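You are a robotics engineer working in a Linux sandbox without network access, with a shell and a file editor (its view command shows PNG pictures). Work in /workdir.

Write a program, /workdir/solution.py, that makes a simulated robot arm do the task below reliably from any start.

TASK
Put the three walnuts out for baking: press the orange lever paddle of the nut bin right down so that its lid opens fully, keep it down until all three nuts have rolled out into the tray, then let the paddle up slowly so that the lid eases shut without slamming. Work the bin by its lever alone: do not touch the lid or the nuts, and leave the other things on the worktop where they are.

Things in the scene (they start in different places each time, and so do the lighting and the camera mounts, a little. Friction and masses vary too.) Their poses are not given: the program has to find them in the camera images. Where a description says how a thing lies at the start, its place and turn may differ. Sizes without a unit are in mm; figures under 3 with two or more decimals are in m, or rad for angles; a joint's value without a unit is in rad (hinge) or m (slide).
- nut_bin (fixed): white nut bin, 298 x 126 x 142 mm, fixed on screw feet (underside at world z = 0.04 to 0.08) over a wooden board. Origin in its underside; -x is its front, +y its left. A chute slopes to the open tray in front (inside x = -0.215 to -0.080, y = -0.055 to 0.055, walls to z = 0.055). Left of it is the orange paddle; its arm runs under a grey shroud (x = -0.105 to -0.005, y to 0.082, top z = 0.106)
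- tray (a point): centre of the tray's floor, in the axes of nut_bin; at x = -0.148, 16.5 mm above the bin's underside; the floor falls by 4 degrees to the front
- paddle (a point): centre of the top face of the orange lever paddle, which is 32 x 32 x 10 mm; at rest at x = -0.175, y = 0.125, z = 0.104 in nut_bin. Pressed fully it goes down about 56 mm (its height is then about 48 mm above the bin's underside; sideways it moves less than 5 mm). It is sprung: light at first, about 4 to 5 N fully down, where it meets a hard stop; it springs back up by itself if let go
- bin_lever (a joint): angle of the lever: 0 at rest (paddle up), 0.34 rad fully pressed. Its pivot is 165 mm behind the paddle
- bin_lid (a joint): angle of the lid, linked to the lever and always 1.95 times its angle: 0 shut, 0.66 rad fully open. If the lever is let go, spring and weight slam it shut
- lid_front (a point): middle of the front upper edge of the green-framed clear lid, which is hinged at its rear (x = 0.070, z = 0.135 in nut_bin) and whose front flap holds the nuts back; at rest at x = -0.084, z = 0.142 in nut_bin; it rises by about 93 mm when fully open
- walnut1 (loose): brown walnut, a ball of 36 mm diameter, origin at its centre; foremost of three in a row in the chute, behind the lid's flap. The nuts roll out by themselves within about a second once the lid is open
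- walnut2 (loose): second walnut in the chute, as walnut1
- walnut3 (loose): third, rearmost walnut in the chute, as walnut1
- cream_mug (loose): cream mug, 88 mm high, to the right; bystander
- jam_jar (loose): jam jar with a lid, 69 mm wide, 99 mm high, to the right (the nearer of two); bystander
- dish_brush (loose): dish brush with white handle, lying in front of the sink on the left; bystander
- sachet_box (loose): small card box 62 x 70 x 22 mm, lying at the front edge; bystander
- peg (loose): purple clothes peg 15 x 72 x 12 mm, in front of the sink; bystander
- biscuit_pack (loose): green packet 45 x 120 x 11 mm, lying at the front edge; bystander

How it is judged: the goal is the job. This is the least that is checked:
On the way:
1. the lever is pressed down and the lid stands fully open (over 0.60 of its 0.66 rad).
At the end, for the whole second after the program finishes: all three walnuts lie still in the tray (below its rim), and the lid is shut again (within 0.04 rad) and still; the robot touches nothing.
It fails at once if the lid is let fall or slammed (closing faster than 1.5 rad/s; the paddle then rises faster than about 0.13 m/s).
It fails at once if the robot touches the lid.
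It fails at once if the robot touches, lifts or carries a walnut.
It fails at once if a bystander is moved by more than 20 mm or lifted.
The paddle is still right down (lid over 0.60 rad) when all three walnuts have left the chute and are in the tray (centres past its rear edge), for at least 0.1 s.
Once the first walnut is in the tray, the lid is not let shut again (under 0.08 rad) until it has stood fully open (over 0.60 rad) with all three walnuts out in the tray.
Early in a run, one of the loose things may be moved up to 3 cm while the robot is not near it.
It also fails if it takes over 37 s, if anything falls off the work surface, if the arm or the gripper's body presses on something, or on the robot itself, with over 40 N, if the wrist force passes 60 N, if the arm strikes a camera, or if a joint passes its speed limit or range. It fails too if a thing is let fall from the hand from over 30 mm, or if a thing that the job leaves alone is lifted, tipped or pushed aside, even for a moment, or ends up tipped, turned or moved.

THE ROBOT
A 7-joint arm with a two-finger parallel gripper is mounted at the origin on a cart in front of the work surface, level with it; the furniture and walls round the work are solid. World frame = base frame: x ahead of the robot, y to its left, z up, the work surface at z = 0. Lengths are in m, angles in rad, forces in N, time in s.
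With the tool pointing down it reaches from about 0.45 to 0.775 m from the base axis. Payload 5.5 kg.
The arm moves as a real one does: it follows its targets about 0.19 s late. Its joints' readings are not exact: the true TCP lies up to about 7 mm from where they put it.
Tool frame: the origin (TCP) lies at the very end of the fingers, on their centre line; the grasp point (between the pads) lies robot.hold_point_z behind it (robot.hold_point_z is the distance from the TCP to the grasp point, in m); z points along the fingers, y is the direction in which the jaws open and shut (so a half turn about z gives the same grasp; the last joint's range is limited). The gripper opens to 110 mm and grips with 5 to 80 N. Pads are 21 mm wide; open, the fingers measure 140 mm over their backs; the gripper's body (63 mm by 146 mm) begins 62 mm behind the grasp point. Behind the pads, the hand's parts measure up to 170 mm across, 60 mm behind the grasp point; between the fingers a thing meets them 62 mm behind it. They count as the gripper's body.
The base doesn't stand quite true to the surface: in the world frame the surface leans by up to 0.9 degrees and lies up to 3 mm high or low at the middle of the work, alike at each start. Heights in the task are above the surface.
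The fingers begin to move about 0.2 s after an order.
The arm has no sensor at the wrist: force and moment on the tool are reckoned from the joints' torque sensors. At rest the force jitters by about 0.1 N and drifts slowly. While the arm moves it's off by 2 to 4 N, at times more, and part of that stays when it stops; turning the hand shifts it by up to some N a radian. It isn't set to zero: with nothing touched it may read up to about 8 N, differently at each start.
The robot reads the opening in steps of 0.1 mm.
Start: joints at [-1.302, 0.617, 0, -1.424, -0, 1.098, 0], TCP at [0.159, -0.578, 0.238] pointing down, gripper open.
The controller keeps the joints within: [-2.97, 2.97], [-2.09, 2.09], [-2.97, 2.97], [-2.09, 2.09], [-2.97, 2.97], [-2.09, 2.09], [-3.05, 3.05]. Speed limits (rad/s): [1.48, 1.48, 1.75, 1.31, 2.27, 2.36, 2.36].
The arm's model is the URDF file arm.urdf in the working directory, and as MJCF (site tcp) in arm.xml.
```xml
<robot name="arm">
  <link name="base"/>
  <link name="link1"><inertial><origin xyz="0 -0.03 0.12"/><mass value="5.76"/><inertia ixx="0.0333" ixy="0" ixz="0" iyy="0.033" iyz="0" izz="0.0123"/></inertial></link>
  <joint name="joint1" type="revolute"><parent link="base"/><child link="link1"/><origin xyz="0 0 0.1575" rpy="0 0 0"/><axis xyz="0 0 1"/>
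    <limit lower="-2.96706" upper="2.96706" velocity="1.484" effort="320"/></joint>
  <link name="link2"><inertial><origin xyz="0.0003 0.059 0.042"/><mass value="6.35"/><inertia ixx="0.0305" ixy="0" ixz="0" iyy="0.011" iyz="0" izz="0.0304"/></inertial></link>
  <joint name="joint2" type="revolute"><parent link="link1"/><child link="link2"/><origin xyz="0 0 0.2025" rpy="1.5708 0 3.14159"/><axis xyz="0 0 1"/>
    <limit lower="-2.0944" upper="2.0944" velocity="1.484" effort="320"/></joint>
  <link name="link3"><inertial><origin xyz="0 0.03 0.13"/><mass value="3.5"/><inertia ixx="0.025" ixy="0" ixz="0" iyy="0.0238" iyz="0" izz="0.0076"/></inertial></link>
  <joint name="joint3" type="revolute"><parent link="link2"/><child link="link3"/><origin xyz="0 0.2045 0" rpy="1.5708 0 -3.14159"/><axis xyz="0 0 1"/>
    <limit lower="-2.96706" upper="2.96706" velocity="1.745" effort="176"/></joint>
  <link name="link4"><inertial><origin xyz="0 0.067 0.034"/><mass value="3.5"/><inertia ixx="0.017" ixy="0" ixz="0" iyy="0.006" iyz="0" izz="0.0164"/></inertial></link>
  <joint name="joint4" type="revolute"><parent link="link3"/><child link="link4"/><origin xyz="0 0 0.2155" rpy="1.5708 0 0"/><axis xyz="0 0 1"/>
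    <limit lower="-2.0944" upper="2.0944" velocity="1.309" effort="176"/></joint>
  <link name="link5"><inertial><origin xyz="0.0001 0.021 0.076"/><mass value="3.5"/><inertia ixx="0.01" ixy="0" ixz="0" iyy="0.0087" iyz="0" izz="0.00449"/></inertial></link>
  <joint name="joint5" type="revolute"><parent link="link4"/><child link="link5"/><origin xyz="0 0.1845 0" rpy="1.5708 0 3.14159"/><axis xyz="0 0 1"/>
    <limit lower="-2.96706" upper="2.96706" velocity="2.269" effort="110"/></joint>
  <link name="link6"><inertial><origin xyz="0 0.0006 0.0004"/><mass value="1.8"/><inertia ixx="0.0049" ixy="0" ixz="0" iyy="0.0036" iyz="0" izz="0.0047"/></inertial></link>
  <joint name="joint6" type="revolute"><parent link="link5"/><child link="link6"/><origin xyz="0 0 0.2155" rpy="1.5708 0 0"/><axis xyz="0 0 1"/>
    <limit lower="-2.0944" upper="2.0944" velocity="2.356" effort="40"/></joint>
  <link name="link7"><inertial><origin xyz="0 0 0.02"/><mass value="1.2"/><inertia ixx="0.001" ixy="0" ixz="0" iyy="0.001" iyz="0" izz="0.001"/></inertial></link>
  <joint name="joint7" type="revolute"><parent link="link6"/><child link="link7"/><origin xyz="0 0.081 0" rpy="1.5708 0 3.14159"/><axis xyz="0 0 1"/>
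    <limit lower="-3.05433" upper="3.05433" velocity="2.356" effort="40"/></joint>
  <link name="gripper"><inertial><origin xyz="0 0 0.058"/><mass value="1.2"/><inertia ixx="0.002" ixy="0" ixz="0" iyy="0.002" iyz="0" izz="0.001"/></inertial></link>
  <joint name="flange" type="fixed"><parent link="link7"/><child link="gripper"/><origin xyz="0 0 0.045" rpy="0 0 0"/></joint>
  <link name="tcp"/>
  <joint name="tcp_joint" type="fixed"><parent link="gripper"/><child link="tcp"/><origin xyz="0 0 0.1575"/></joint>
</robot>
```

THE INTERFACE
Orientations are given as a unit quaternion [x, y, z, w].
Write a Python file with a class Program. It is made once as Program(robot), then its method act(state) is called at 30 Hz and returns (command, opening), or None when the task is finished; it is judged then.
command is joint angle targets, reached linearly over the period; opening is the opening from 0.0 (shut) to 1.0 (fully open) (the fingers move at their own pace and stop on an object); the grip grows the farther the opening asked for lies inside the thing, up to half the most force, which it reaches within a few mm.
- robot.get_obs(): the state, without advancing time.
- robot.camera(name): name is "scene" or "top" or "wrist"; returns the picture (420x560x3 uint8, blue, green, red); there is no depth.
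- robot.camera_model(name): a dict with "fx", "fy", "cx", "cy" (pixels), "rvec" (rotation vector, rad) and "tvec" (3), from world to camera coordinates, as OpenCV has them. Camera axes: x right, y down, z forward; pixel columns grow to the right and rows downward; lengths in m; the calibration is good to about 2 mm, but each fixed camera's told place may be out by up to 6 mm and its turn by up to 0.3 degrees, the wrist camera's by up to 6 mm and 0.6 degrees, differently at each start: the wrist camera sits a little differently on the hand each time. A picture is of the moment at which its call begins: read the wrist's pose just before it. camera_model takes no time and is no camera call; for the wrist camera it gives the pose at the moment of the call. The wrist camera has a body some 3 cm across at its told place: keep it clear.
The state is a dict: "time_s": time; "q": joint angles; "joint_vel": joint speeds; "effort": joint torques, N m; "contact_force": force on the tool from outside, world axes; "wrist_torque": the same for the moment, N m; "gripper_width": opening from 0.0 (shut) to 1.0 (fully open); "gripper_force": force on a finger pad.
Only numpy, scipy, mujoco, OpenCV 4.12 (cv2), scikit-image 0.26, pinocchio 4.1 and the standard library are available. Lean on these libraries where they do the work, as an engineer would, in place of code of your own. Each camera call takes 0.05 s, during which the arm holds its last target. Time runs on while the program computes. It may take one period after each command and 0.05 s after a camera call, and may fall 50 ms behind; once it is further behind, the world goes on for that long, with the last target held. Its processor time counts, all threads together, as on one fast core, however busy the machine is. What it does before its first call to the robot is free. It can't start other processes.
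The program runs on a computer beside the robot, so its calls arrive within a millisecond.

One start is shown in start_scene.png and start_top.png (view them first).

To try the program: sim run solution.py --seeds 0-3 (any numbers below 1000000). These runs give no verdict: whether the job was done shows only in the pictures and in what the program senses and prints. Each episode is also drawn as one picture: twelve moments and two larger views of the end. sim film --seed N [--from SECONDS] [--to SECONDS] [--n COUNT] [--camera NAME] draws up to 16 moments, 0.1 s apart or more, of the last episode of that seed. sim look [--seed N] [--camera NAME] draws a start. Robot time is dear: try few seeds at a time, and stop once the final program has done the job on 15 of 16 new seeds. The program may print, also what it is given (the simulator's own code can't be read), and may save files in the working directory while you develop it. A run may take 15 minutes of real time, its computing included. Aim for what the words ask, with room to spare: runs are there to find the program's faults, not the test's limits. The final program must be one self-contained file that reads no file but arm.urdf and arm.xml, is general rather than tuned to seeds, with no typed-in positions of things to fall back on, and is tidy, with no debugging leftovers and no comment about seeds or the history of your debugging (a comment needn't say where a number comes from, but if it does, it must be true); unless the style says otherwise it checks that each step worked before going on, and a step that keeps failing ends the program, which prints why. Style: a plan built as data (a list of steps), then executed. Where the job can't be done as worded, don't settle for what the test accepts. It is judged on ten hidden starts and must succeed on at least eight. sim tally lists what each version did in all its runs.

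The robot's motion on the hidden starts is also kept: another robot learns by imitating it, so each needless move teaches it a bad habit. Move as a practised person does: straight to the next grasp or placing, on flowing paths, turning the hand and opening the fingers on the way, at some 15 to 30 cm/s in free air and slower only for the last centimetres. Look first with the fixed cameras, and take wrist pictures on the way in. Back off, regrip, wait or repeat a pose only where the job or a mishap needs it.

View /workdir/start_scene.png

View /workdir/start_top.png

```bash
cd /workdir; ls -la; cat arm.xml; sim --help; nproc
```

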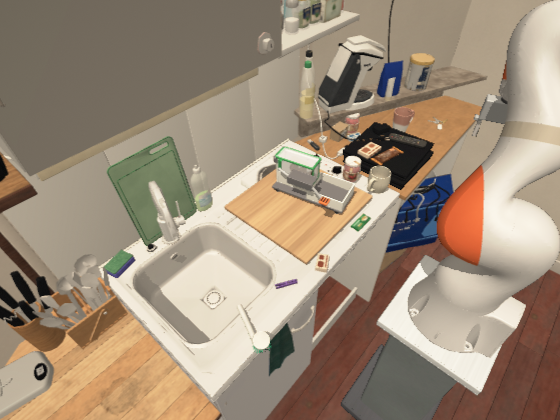

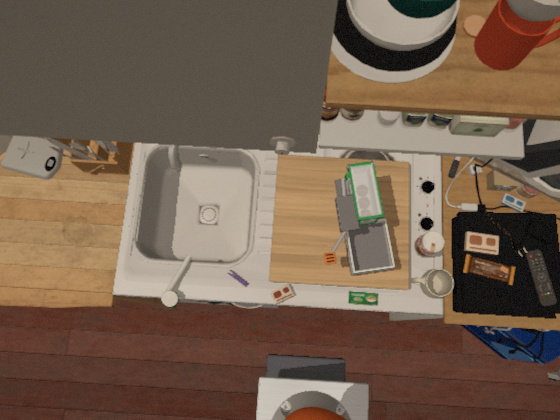

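```text
total 680
drwxr-xr-x  3 agent agent   4096 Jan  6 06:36 .
drwxr-xr-x 23 root  root    4096 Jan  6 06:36 ..
-rw-r--r--  1 agent agent   3287 Jan  1  1970 arm.urdf
-rw-r--r--  1 agent agent   2241 Jan  1  1970 arm.xml
drwxr-xr-x  2 agent agent   4096 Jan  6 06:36 pics
-rw-r--r--  1 agent agent 304844 Jan  1  1970 start_scene.png
-rw-r--r--  1 agent agent 365233 Jan  1  1970 start_top.png
<mujoco model="arm">
  <compiler angle="radian" eulerseq="XYZ"/>
  <worldbody>
    <body name="link1" pos="0 0 0.1575" euler="0 0 0">
      <joint name="joint1" axis="0 0 1" range="-2.96706 2.96706" armature="6.61"/>
      <inertial pos="0 -0.03 0.12" mass="5.76" fullinertia="0.0333 0.033 0.0123 0 0 0"/>
      <body name="link2" pos="0 0 0.2025" euler="1.5708 0 3.14159">
        <joint name="joint2" axis="0 0 1" range="-2.0944 2.0944" armature="6.61"/>
        <inertial pos="0.0003 0.059 0.042" mass="6.35" fullinertia="0.0305 0.011 0.0304 0 0 0"/>
        <body name="link3" pos="0 0.2045 0" euler="1.5708 0 -3.14159">
          <joint name="joint3" axis="0 0 1" range="-2.96706 2.96706" armature="3.13"/>
          <inertial pos="0 0.03 0.13" mass="3.5" fullinertia="0.025 0.0238 0.0076 0 0 0"/>
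          <body name="link4" pos="0 0 0.2155" euler="1.5708 0 0">
            <joint name="joint4" axis="0 0 1" range="-2.0944 2.0944" armature="3.13"/>
            <inertial pos="0 0.067 0.034" mass="3.5" fullinertia="0.017 0.006 0.0164 0 0 0"/>
            <body name="link5" pos="0 0.1845 0" euler="1.5708 0 3.14159">
              <joint name="joint5" axis="0 0 1" range="-2.96706 2.96706" armature="1.76"/>
              <inertial pos="0.0001 0.021 0.076" mass="3.5" fullinertia="0.01 0.0087 0.00449 0 0 0"/>
              <body name="link6" pos="0 0 0.2155" euler="1.5708 0 0">
                <joint name="joint6" axis="0 0 1" range="-2.0944 2.0944" armature="0.514"/>
                <inertial pos="0 0.0006 0.0004" mass="1.8" fullinertia="0.0049 0.0036 0.0047 0 0 0"/>
                <body name="link7" pos="0 0.081 0" euler="1.5708 0 3.14159">
                  <joint name="joint7" axis="0 0 1" range="-3.05433 3.05433" armature="0.504"/>
                  <inertial pos="0 0 0.02" mass="1.2" fullinertia="0.001 0.001 0.001 0 0 0"/>
                  <body name="gripper" pos="0 0 0.045" euler="0 0 0">
                    <inertial pos="0 0 0.058" mass="1.2" diaginertia="0.002 0.002 0.001"/>
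                    <site name="tcp" pos="0 0 0.1575"/>
                  </body>
                </body>
              </body>
            </body>
          </body>
        </body>
      </body>
    </body>
  </worldbody>
</mujoco>usage: sim [-h] {run,look,film,tally} ...

positional arguments:
  {run,look,film,tally}

options:
  -h, --help            show this help message and exit
4
```

```bash
cd /workdir; sim run --help; sim look --help; sim film --help; ls pics
mkdir -p data; cat > grab.py <<'E'
import numpy as np, cv2, pickle, time, os
class Program:
    def __init__(s, robot):
        s.r=robot
    def act(s, st):
        d={'st':st}
        for n in ('scene','top','wrist'):
            d[n]=(s.r.camera(n), s.r.camera_model(n))
            print(n,d[n][1])
        print(st, s.r.hold_point_z, [a for a in dir(s.r) if a[0]!='_'])
        pickle.dump(d,open('data/g%d.pkl'%len(os.listdir('data')),'wb'))
        return None
E
sim run grab.py --seeds 0-1; ls data pics
```

```text
usage: sim run [-h] [--seeds SEEDS] [--film] program

positional arguments:
  program

options:
  -h, --help     show this help message and exit
  --seeds SEEDS
  --film
usage: sim look [-h] [--seed SEED] [--camera CAMERA]

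options:
  -h, --help       show this help message and exit
  --seed SEED
  --camera CAMERA
usage: sim film [-h] [--seed SEED] [--from START] [--to STOP] [--n N]
                [--camera CAMERA]

options:
  -h, --help       show this help message and exit
  --seed SEED
  --from START
  --to STOP
  --n N
  --camera CAMERA
seed 0: ran (1.45 s)
  peaks (forces smoothed over 0.04 s; joint_speed as a share of its limit): {'wrist_N': 0.03, 'joint_speed': 0.0}
  printed:
    scene {'fx': 348.6994849326849, 'fy': 348.6994849326849, 'cx': 280.1729909986217, 'cy': 204.63866415942016, 'rvec': array([ 0.91910964, -2.51240961,  1.03730671]), 'tvec': array([0.4728503 , 0.3322575 , 1.03693271])}
    top {'fx': 468.961847947832, 'fy': 468.961847947832, 'cx': 293.95827655578665, 'cy': 213.18826688070223, 'rvec': array([ 2.11146369, -2.11798493,  0.23431036]), 'tvec': array([0.08612771, 0.62384534, 1.33366081])}
    wrist {'fx': 411.7148745640026, 'fy': 411.7148745640026, 'cx': 281.57341980303113, 'cy': 209.72786164407498, 'rvec': array([-0.41101211,  3.03722494,  0.47433105]), 'tvec': array([-0.02250245,  0.532272  ,  0.56506052])}
    {'time_s': 0.0, 'q': array([-1.30200455e+00,  6.17297696e-01,  8.50459233e-06, -1.42439802e+00,
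            2.97135361e-09,  1.09828787e+00,  8.35922015e-06]), 'joint_vel': array([-0.00109231, -0.00039414, -0.00070108,  0.00062857,  0.00064024,
            0.00299915,  0.00032776]), 'effort': array([ -1.03482337, -62.65293637,  -1.80927782,  26.8849453 ,
            -1.55370892,  -0.45988696,  -0.10567934]), 'contact_force': array([ 2.27916675,  2.36295414, -3.82924352]), 'wrist_torque': array([ 0.4027646 , -0.57308579, -0.11571093]), 'gripper_force': 0.0, 'gripper_width': 1.000180995475113} 0.0125 ['PlanningError', 'camera', 'camera_model', 'get_obs', 'hold_point_z']
seed 1: ran (1.45 s)
  peaks (forces smoothed over 0.04 s; joint_speed as a share of its limit): {'wrist_N': 0.03, 'joint_speed': 0.0}
  printed:
    scene {'fx': 348.6994849326849, 'fy': 348.6994849326849, 'cx': 280.1729909986217, 'cy': 204.63866415942016, 'rvec': array([ 0.98789131, -2.48050657,  1.03428344]), 'tvec': array([0.50764813, 0.35587068, 1.02771785])}
    top {'fx': 468.961847947832, 'fy': 468.961847947832, 'cx': 293.95827655578665, 'cy': 213.18826688070223, 'rvec': array([ 2.11067341, -2.1486131 ,  0.21346151]), 'tvec': array([0.07731318, 0.58899629, 1.34447646])}
    wrist {'fx': 411.7148745640026, 'fy': 411.7148745640026, 'cx': 281.57341980303113, 'cy': 209.72786164407498, 'rvec': array([-0.41101211,  3.03722494,  0.47433105]), 'tvec': array([-0.02250754,  0.53227208,  0.5650581 ])}
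    {'time_s': 0.0, 'q': array([-1.30199918e+00,  6.17302620e-01,  1.01206463e-06, -1.42440336e+00,
            1.52065665e-06,  1.09830208e+00, -2.26005888e-06]), 'joint_vel': array([-9.35296163e-04,  4.62600096e-06,  1.34749133e-03,  1.55746623e-03,
            7.75018274e-04,  2.18411240e-03,  6.35383375e-04]), 'effort': array([ 1.24816611e+00, -6.07329339e+01,  3.86929453e-01,  2.38872259e+01,
           -4.08589079e-01,  6.09125298e-01,  1.43113262e-02]), 'contact_force': array([-0.20553059, -3.69119744, -1.02623505]), 'wrist_torque': array([-0.17699752, -0.00418898,  0.01206872]), 'gripper_force': 0.0, 'gripper_width': 1.000180995475113} 0.0125 ['PlanningError', 'camera', 'camera_model', 'get_obs', 'hold_point_z']
2 run
data:
g0.pkl
g1.pkl

pics:
```

```bash
cd /workdir; sim run grab.py --seeds 2-11 | grep -c ran; ls data pics; cat > v.py <<'E'
import pickle,cv2,numpy as np
for n,box in (('top',(260,130,460,320)),('scene',(220,110,420,270))):
    ims=[]
    for i in range(12):
        d=pickle.load(open(f'data/g{i}.pkl','rb'))
        im=d[n][0][box[1]:box[3],box[0]:box[2]]
        ims.append(cv2.resize(im,None,fx=2.4,fy=2.4,interpolation=cv2.INTER_CUBIC))
        if i<3:
            m=d[n][1];R=cv2.Rodrigues(m['rvec'])[0];print(n,-R.T@m['tvec'])
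    cv2.imwrite(f'v_{n}.png',np.vstack([np.hstack(ims[i:i+4]) for i in (0,4,8)]))
cv2.imwrite('v_w.png',d['wrist'][0])
E
python3 v.py
```

View /workdir/v_top.png

View /workdir/v_scene.png

View /workdir/v_w.png

```text
10
data:
g0.pkl
g1.pkl
g10.pkl
g11.pkl
g2.pkl
g3.pkl
g4.pkl
g5.pkl
g6.pkl
g7.pkl
g8.pkl
g9.pkl

pics:
top [0.33120638 0.08788692 1.42936668]
top [0.33146235 0.09861541 1.43375725]
top [0.33290141 0.08013957 1.45320791]
scene [0.04711258 0.69972443 0.97402293]
scene [0.03092311 0.68131798 0.97162826]
scene [0.03590393 0.69280334 0.98435102]
```

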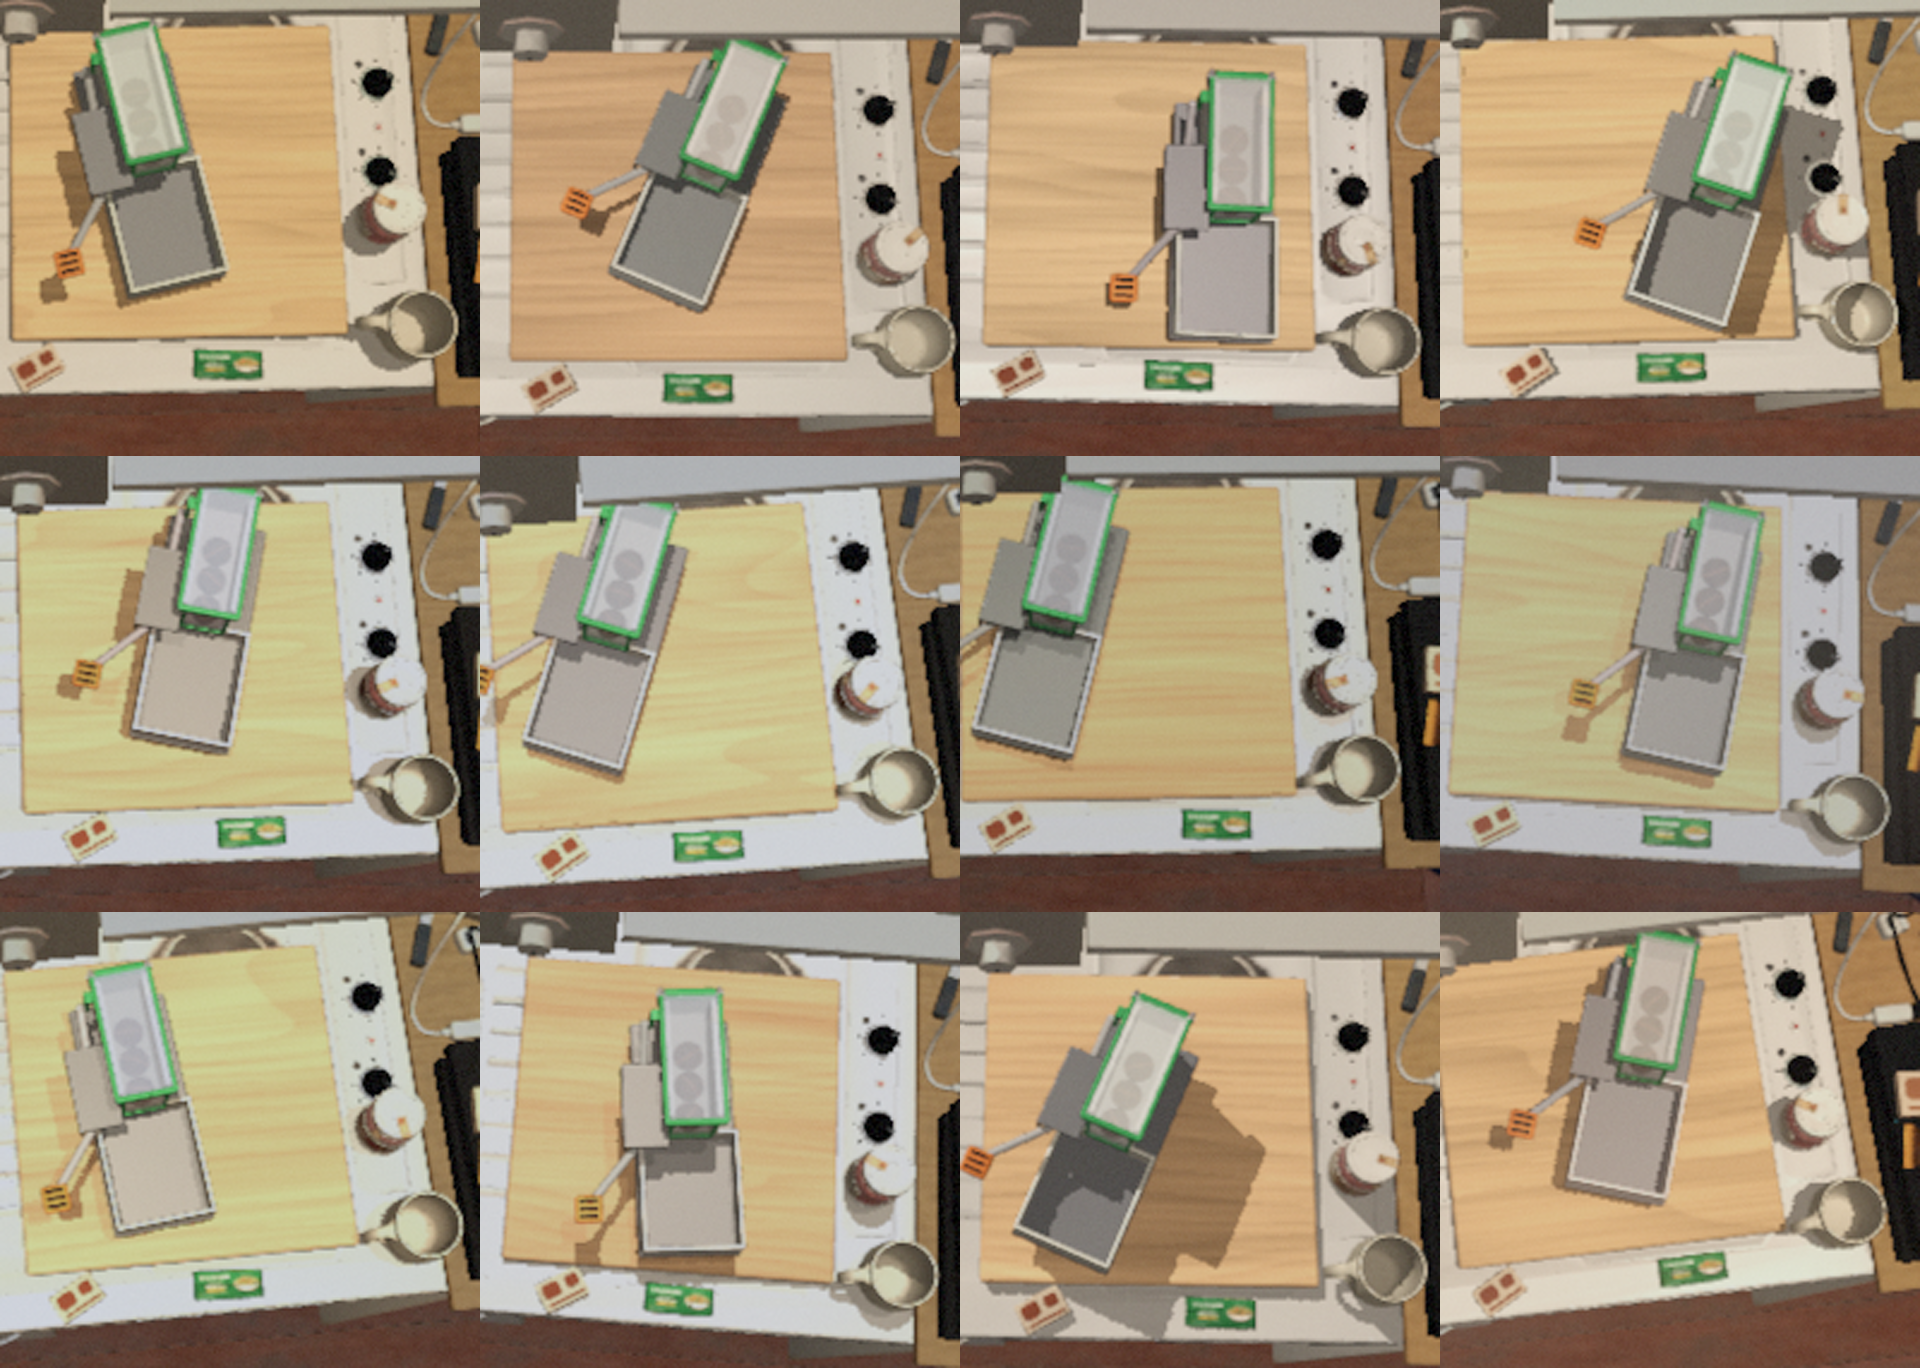

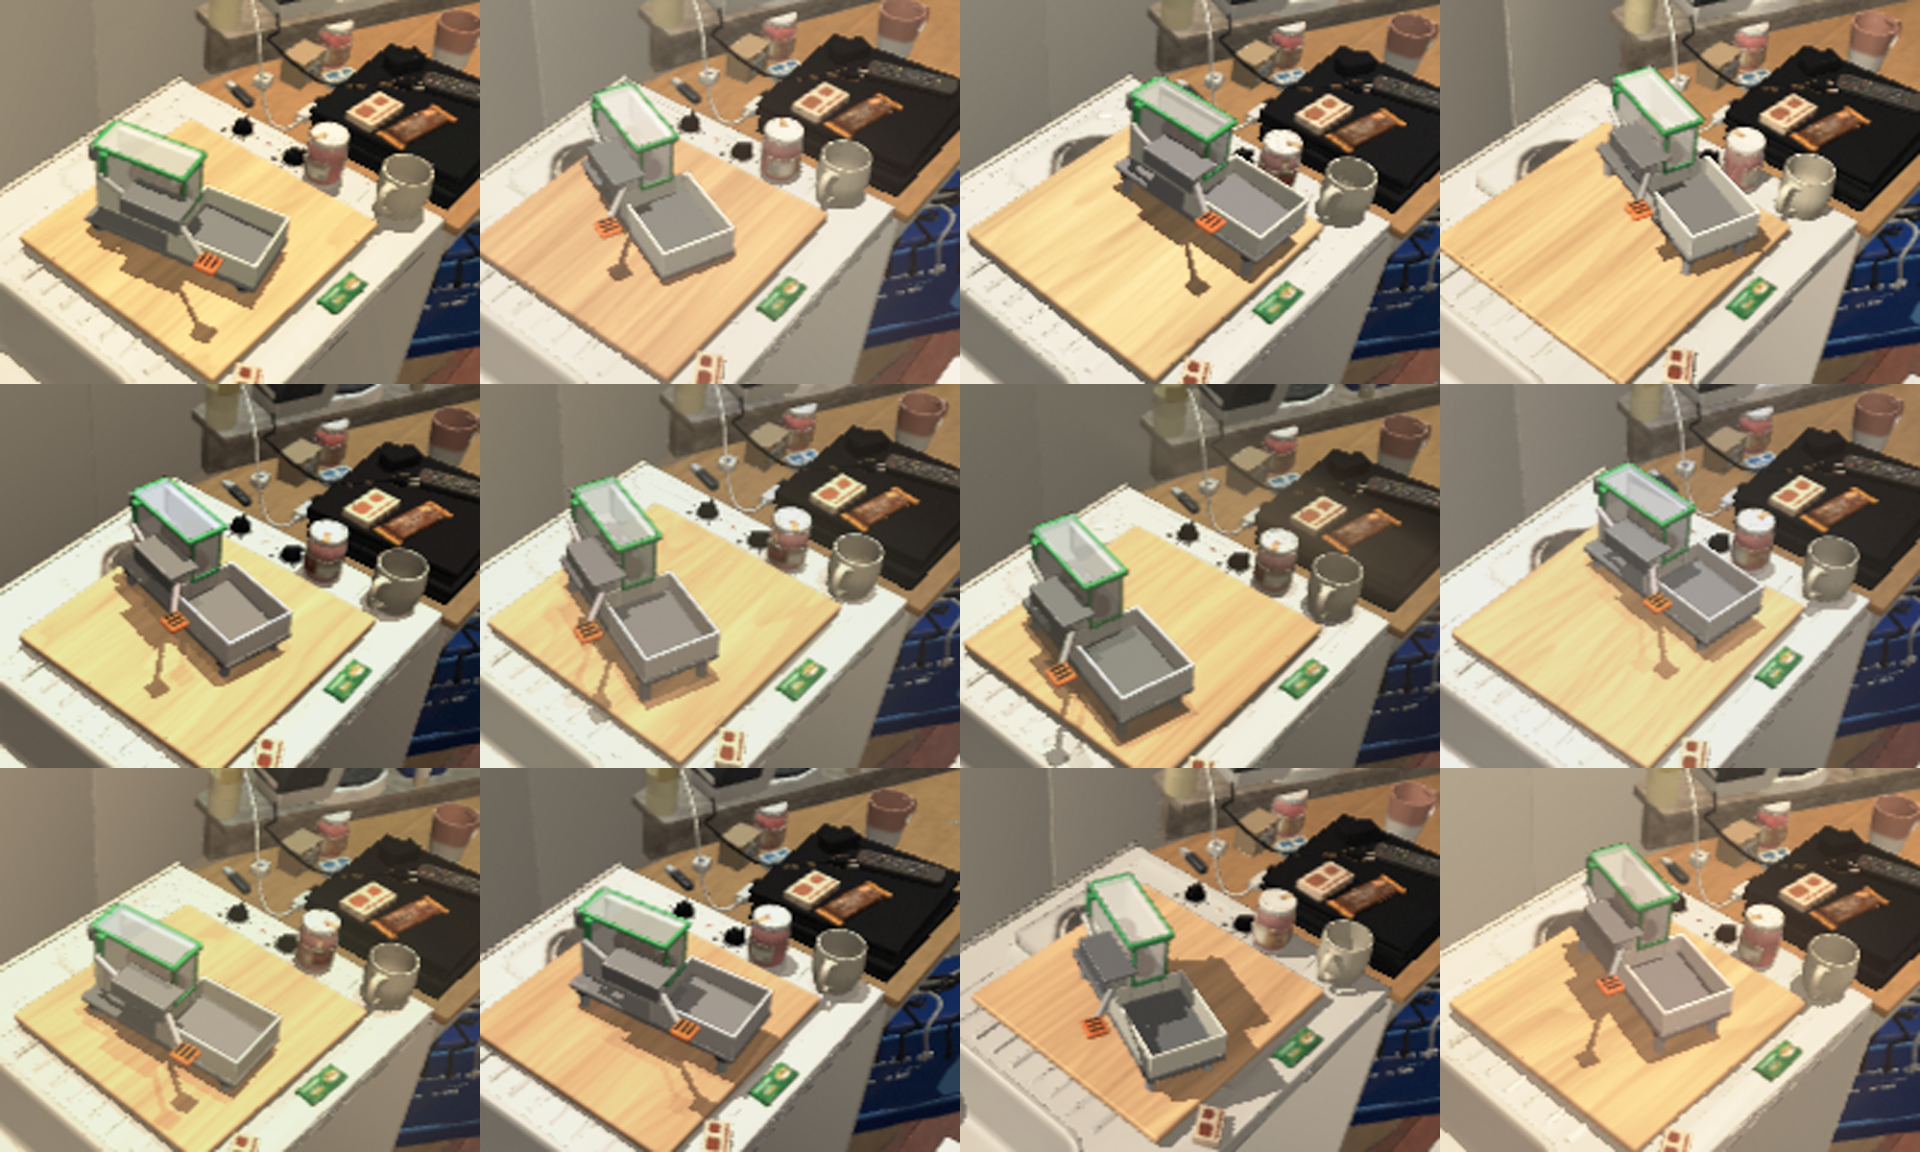

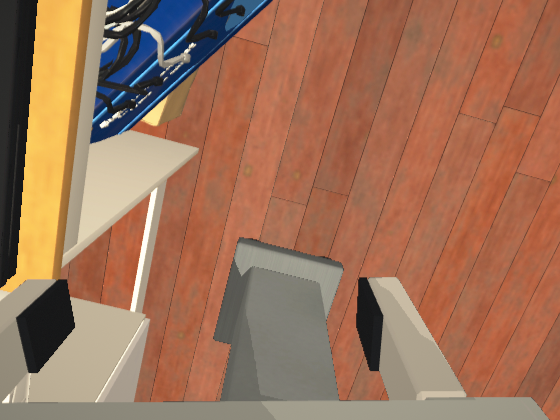

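```bash
cd /workdir; cat > geo.py <<'E'
import pickle,cv2,numpy as np,mujoco
np.set_printoptions(precision=4,suppress=True)
m=mujoco.MjModel.from_xml_path('arm.xml');dd=mujoco.MjData(m)
def fk(q):
    dd.qpos[:]=q;mujoco.mj_kinematics(m,dd);return dd.site_xpos[0].copy(),dd.site_xmat[0].reshape(3,3).copy()
def P(c):
    K=np.array([[c['fx'],0,c['cx']],[0,c['fy'],c['cy']],[0,0,1]]);return K@np.c_[cv2.Rodrigues(c['rvec'])[0],c['tvec']]
def tri(d,a,b):
    X=cv2.triangulatePoints(P(d['top'][1]),P(d['scene'][1]),np.array(a,float),np.array(b,float));return (X[:3]/X[3]).ravel()
if __name__=='__main__':
  for i in range(3):
    d=pickle.load(open(f'data/g{i}.pkl','rb'))
    p,R=fk(d['st']['q']);c=d['wrist'][1];Rc=cv2.Rodrigues(c['rvec'])[0]
    print(p,R,'\ncam in tool',R.T@(-Rc.T@c['tvec']-p),'\n',R.T@Rc.T)
  d=pickle.load(open(f'data/g0.pkl','rb'))
  cv2.imwrite('a.png',cv2.resize(np.hstack([d['top'][0],d['scene'][0]]),None,fx=1.75,fy=1.75,interpolation=cv2.INTER_CUBIC))
  ims=[]
  for i in (0,7):
    d=pickle.load(open(f'data/g{i}.pkl','rb'))
    ims.append(np.hstack([cv2.resize(d['top'][0][130:270,275:415],None,fx=6,fy=6,interpolation=cv2.INTER_NEAREST),cv2.resize(d['scene'][0][120:260,240:380],None,fx=6,fy=6,interpolation=cv2.INTER_NEAREST)]))
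  cv2.imwrite('b.png',np.vstack(ims))
E
python3 geo.py
```

View /workdir/a.png

View /workdir/b.png

```text
[ 0.1593 -0.5785  0.2375] [[-0.2656  0.9641  0.0004]
 [ 0.9641  0.2656 -0.0015]
 [-0.0016  0.     -1.    ]] 
cam in tool [-0.0794 -0.0229 -0.1383] 
 [[-0.      0.9519  0.3063]
 [-1.     -0.0004  0.0011]
 [ 0.0012 -0.3063  0.9519]]
[ 0.1594 -0.5785  0.2375] [[-0.2656  0.9641  0.0004]
 [ 0.9641  0.2656 -0.0015]
 [-0.0016  0.     -1.    ]] 
cam in tool [-0.0794 -0.0229 -0.1383] 
 [[-0.      0.9519  0.3063]
 [-1.     -0.0004  0.0011]
 [ 0.0012 -0.3063  0.9519]]
[ 0.1594 -0.5785  0.2375] [[-0.2656  0.9641  0.0004]
 [ 0.9641  0.2656 -0.0015]
 [-0.0016  0.     -1.    ]] 
cam in tool [-0.0794 -0.0229 -0.1383] 
 [[-0.      0.9519  0.3063]
 [-1.     -0.0004  0.0011]
 [ 0.0012 -0.3063  0.9519]]
```

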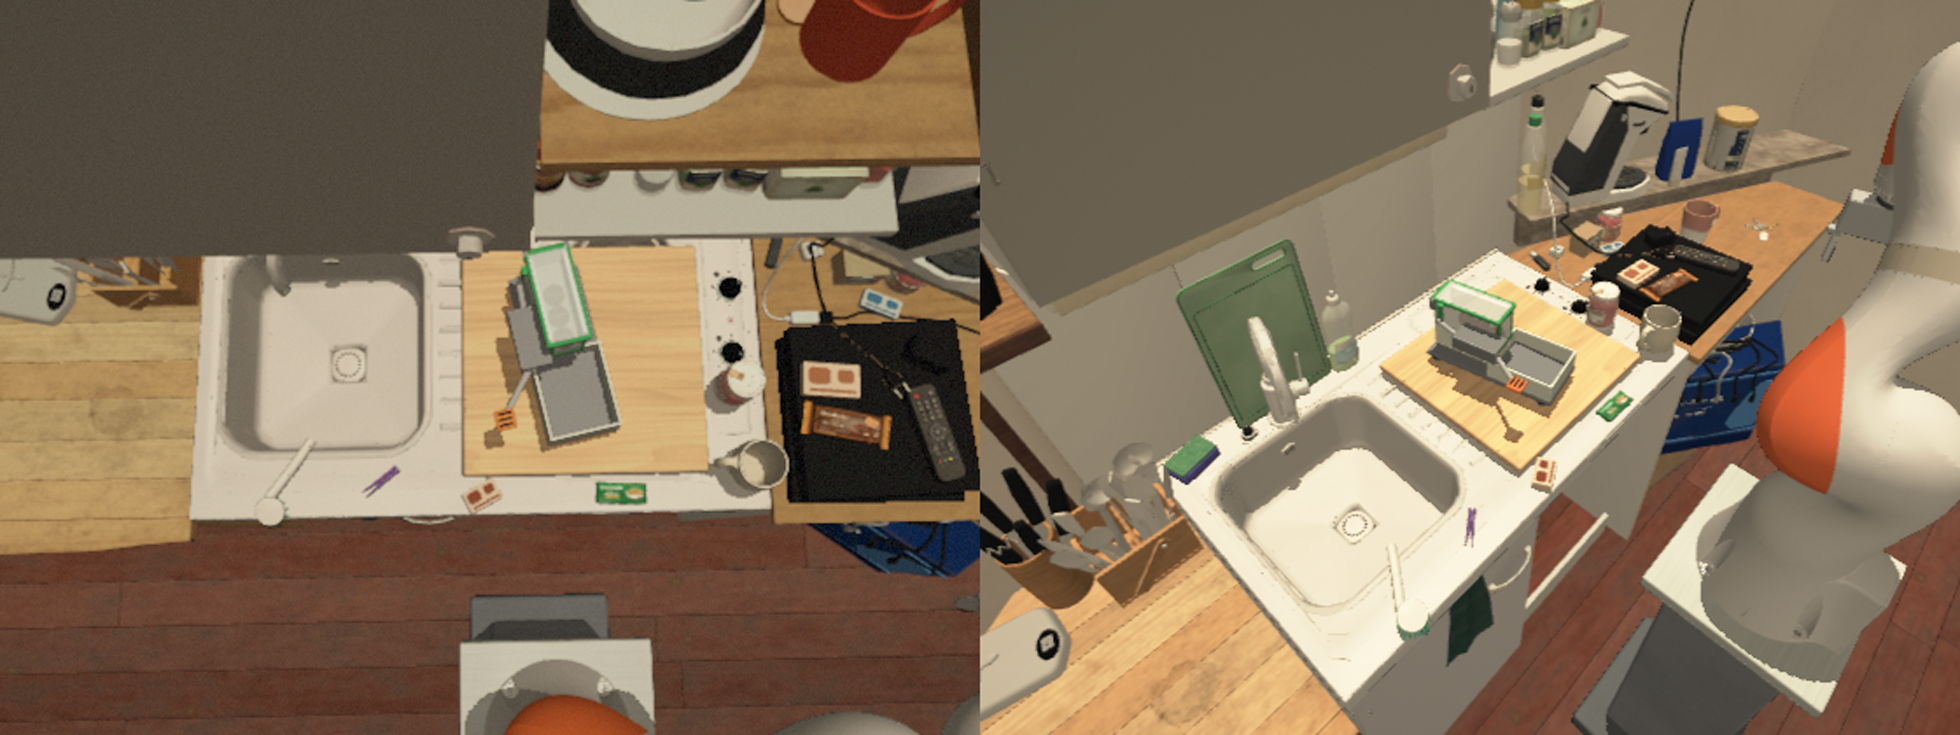

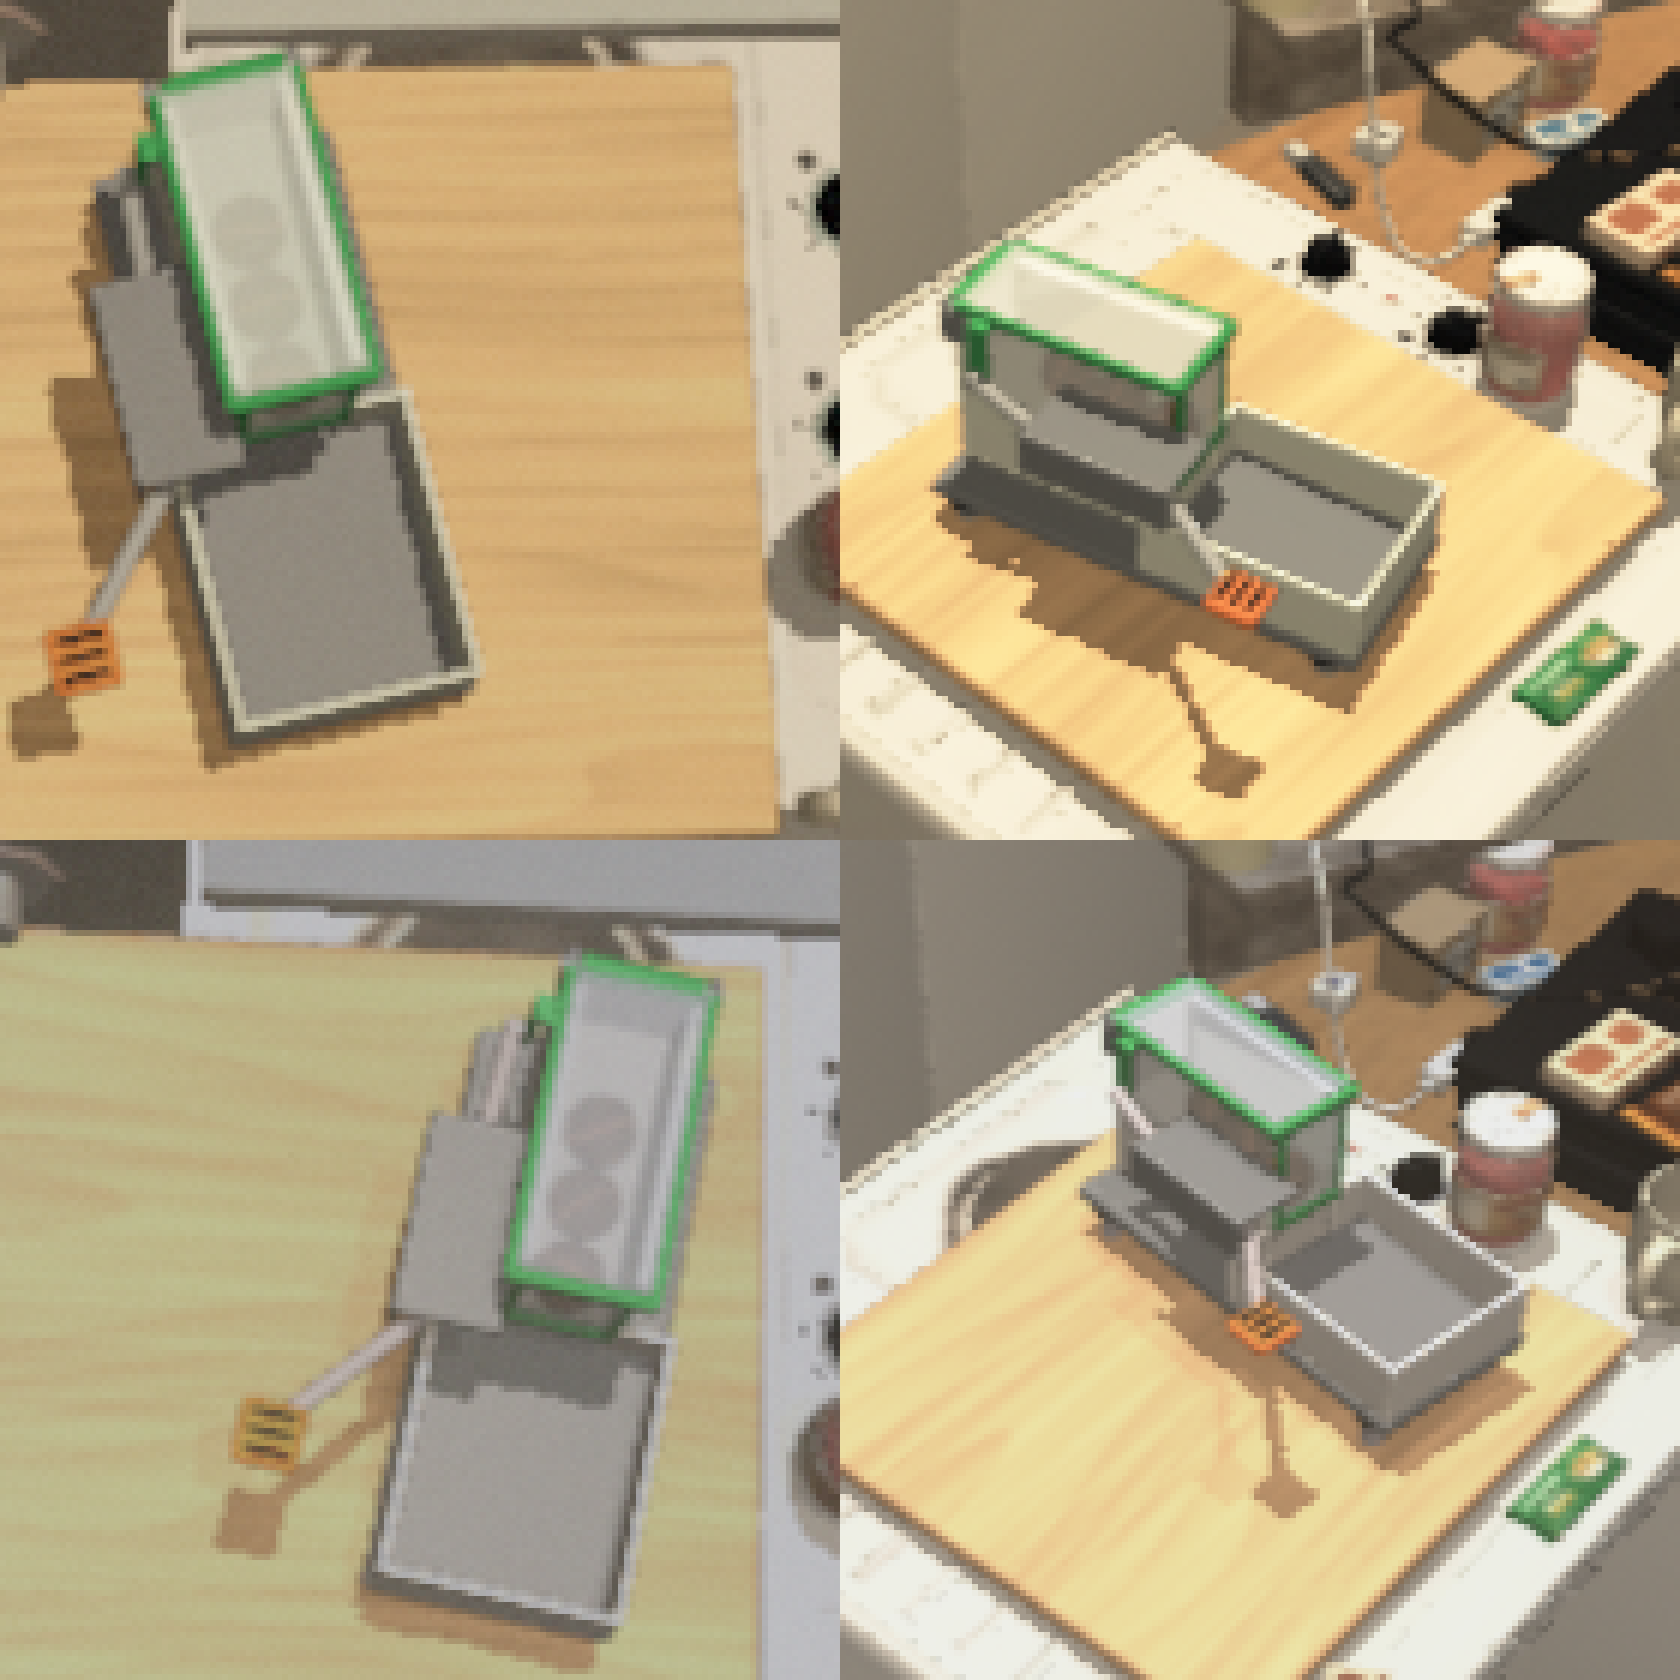

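```bash
cd /workdir; cat > t.py <<'E'
from geo import *
d=pickle.load(open('data/g0.pkl','rb'))
T=lambda a,b:tri(d,(275+a[0]/6-.5,130+a[1]/6-.5),(240+(b[0]-840)/6-.5,120+b[1]/6-.5))
p=[T(*x) for x in [((157,97),(955,303)),((290,63),(1015,246)),((374,376),(1230,323)),((232,402),(1183,385)),((84,657),(1241,595)),((240,725),(1366,600)),((474,672),(1440,484))]]
for x in p:print(x)
for i in range(4):print(np.linalg.norm(p[i]-p[(i+1)%4]))
print(np.linalg.norm(p[5]-p[6]))
T=lambda a,b:tri(d,np.array(a)/1.75,(np.array(b)-[980,0])/1.75)
print('knob',T((470,248),(1468,83)),'corner',T((533,252),(1490,105)),'shelf',T((897,232),(1628,36)),'jar',T((745,381),(1605,291)))
E
python3 t.py
```

```text
[0.7559 0.0474 0.189 ]
[ 0.7704 -0.0151  0.1892]
[ 0.622  -0.0472  0.1934]
[0.6083 0.0161 0.1957]
[0.5007 0.0852 0.1554]
[0.4714 0.012  0.1168]
[ 0.4969 -0.0987  0.1109]
0.06413346394717839
0.15193984849646755
0.06486393340306616
0.15097309781475782
0.11375484793559723
knob [0.5974 0.1168 0.6726] corner [0.611  0.0545 0.6216] shelf [ 0.627  -0.3233  0.6246] jar [ 0.5636 -0.3104  0.1049]
```

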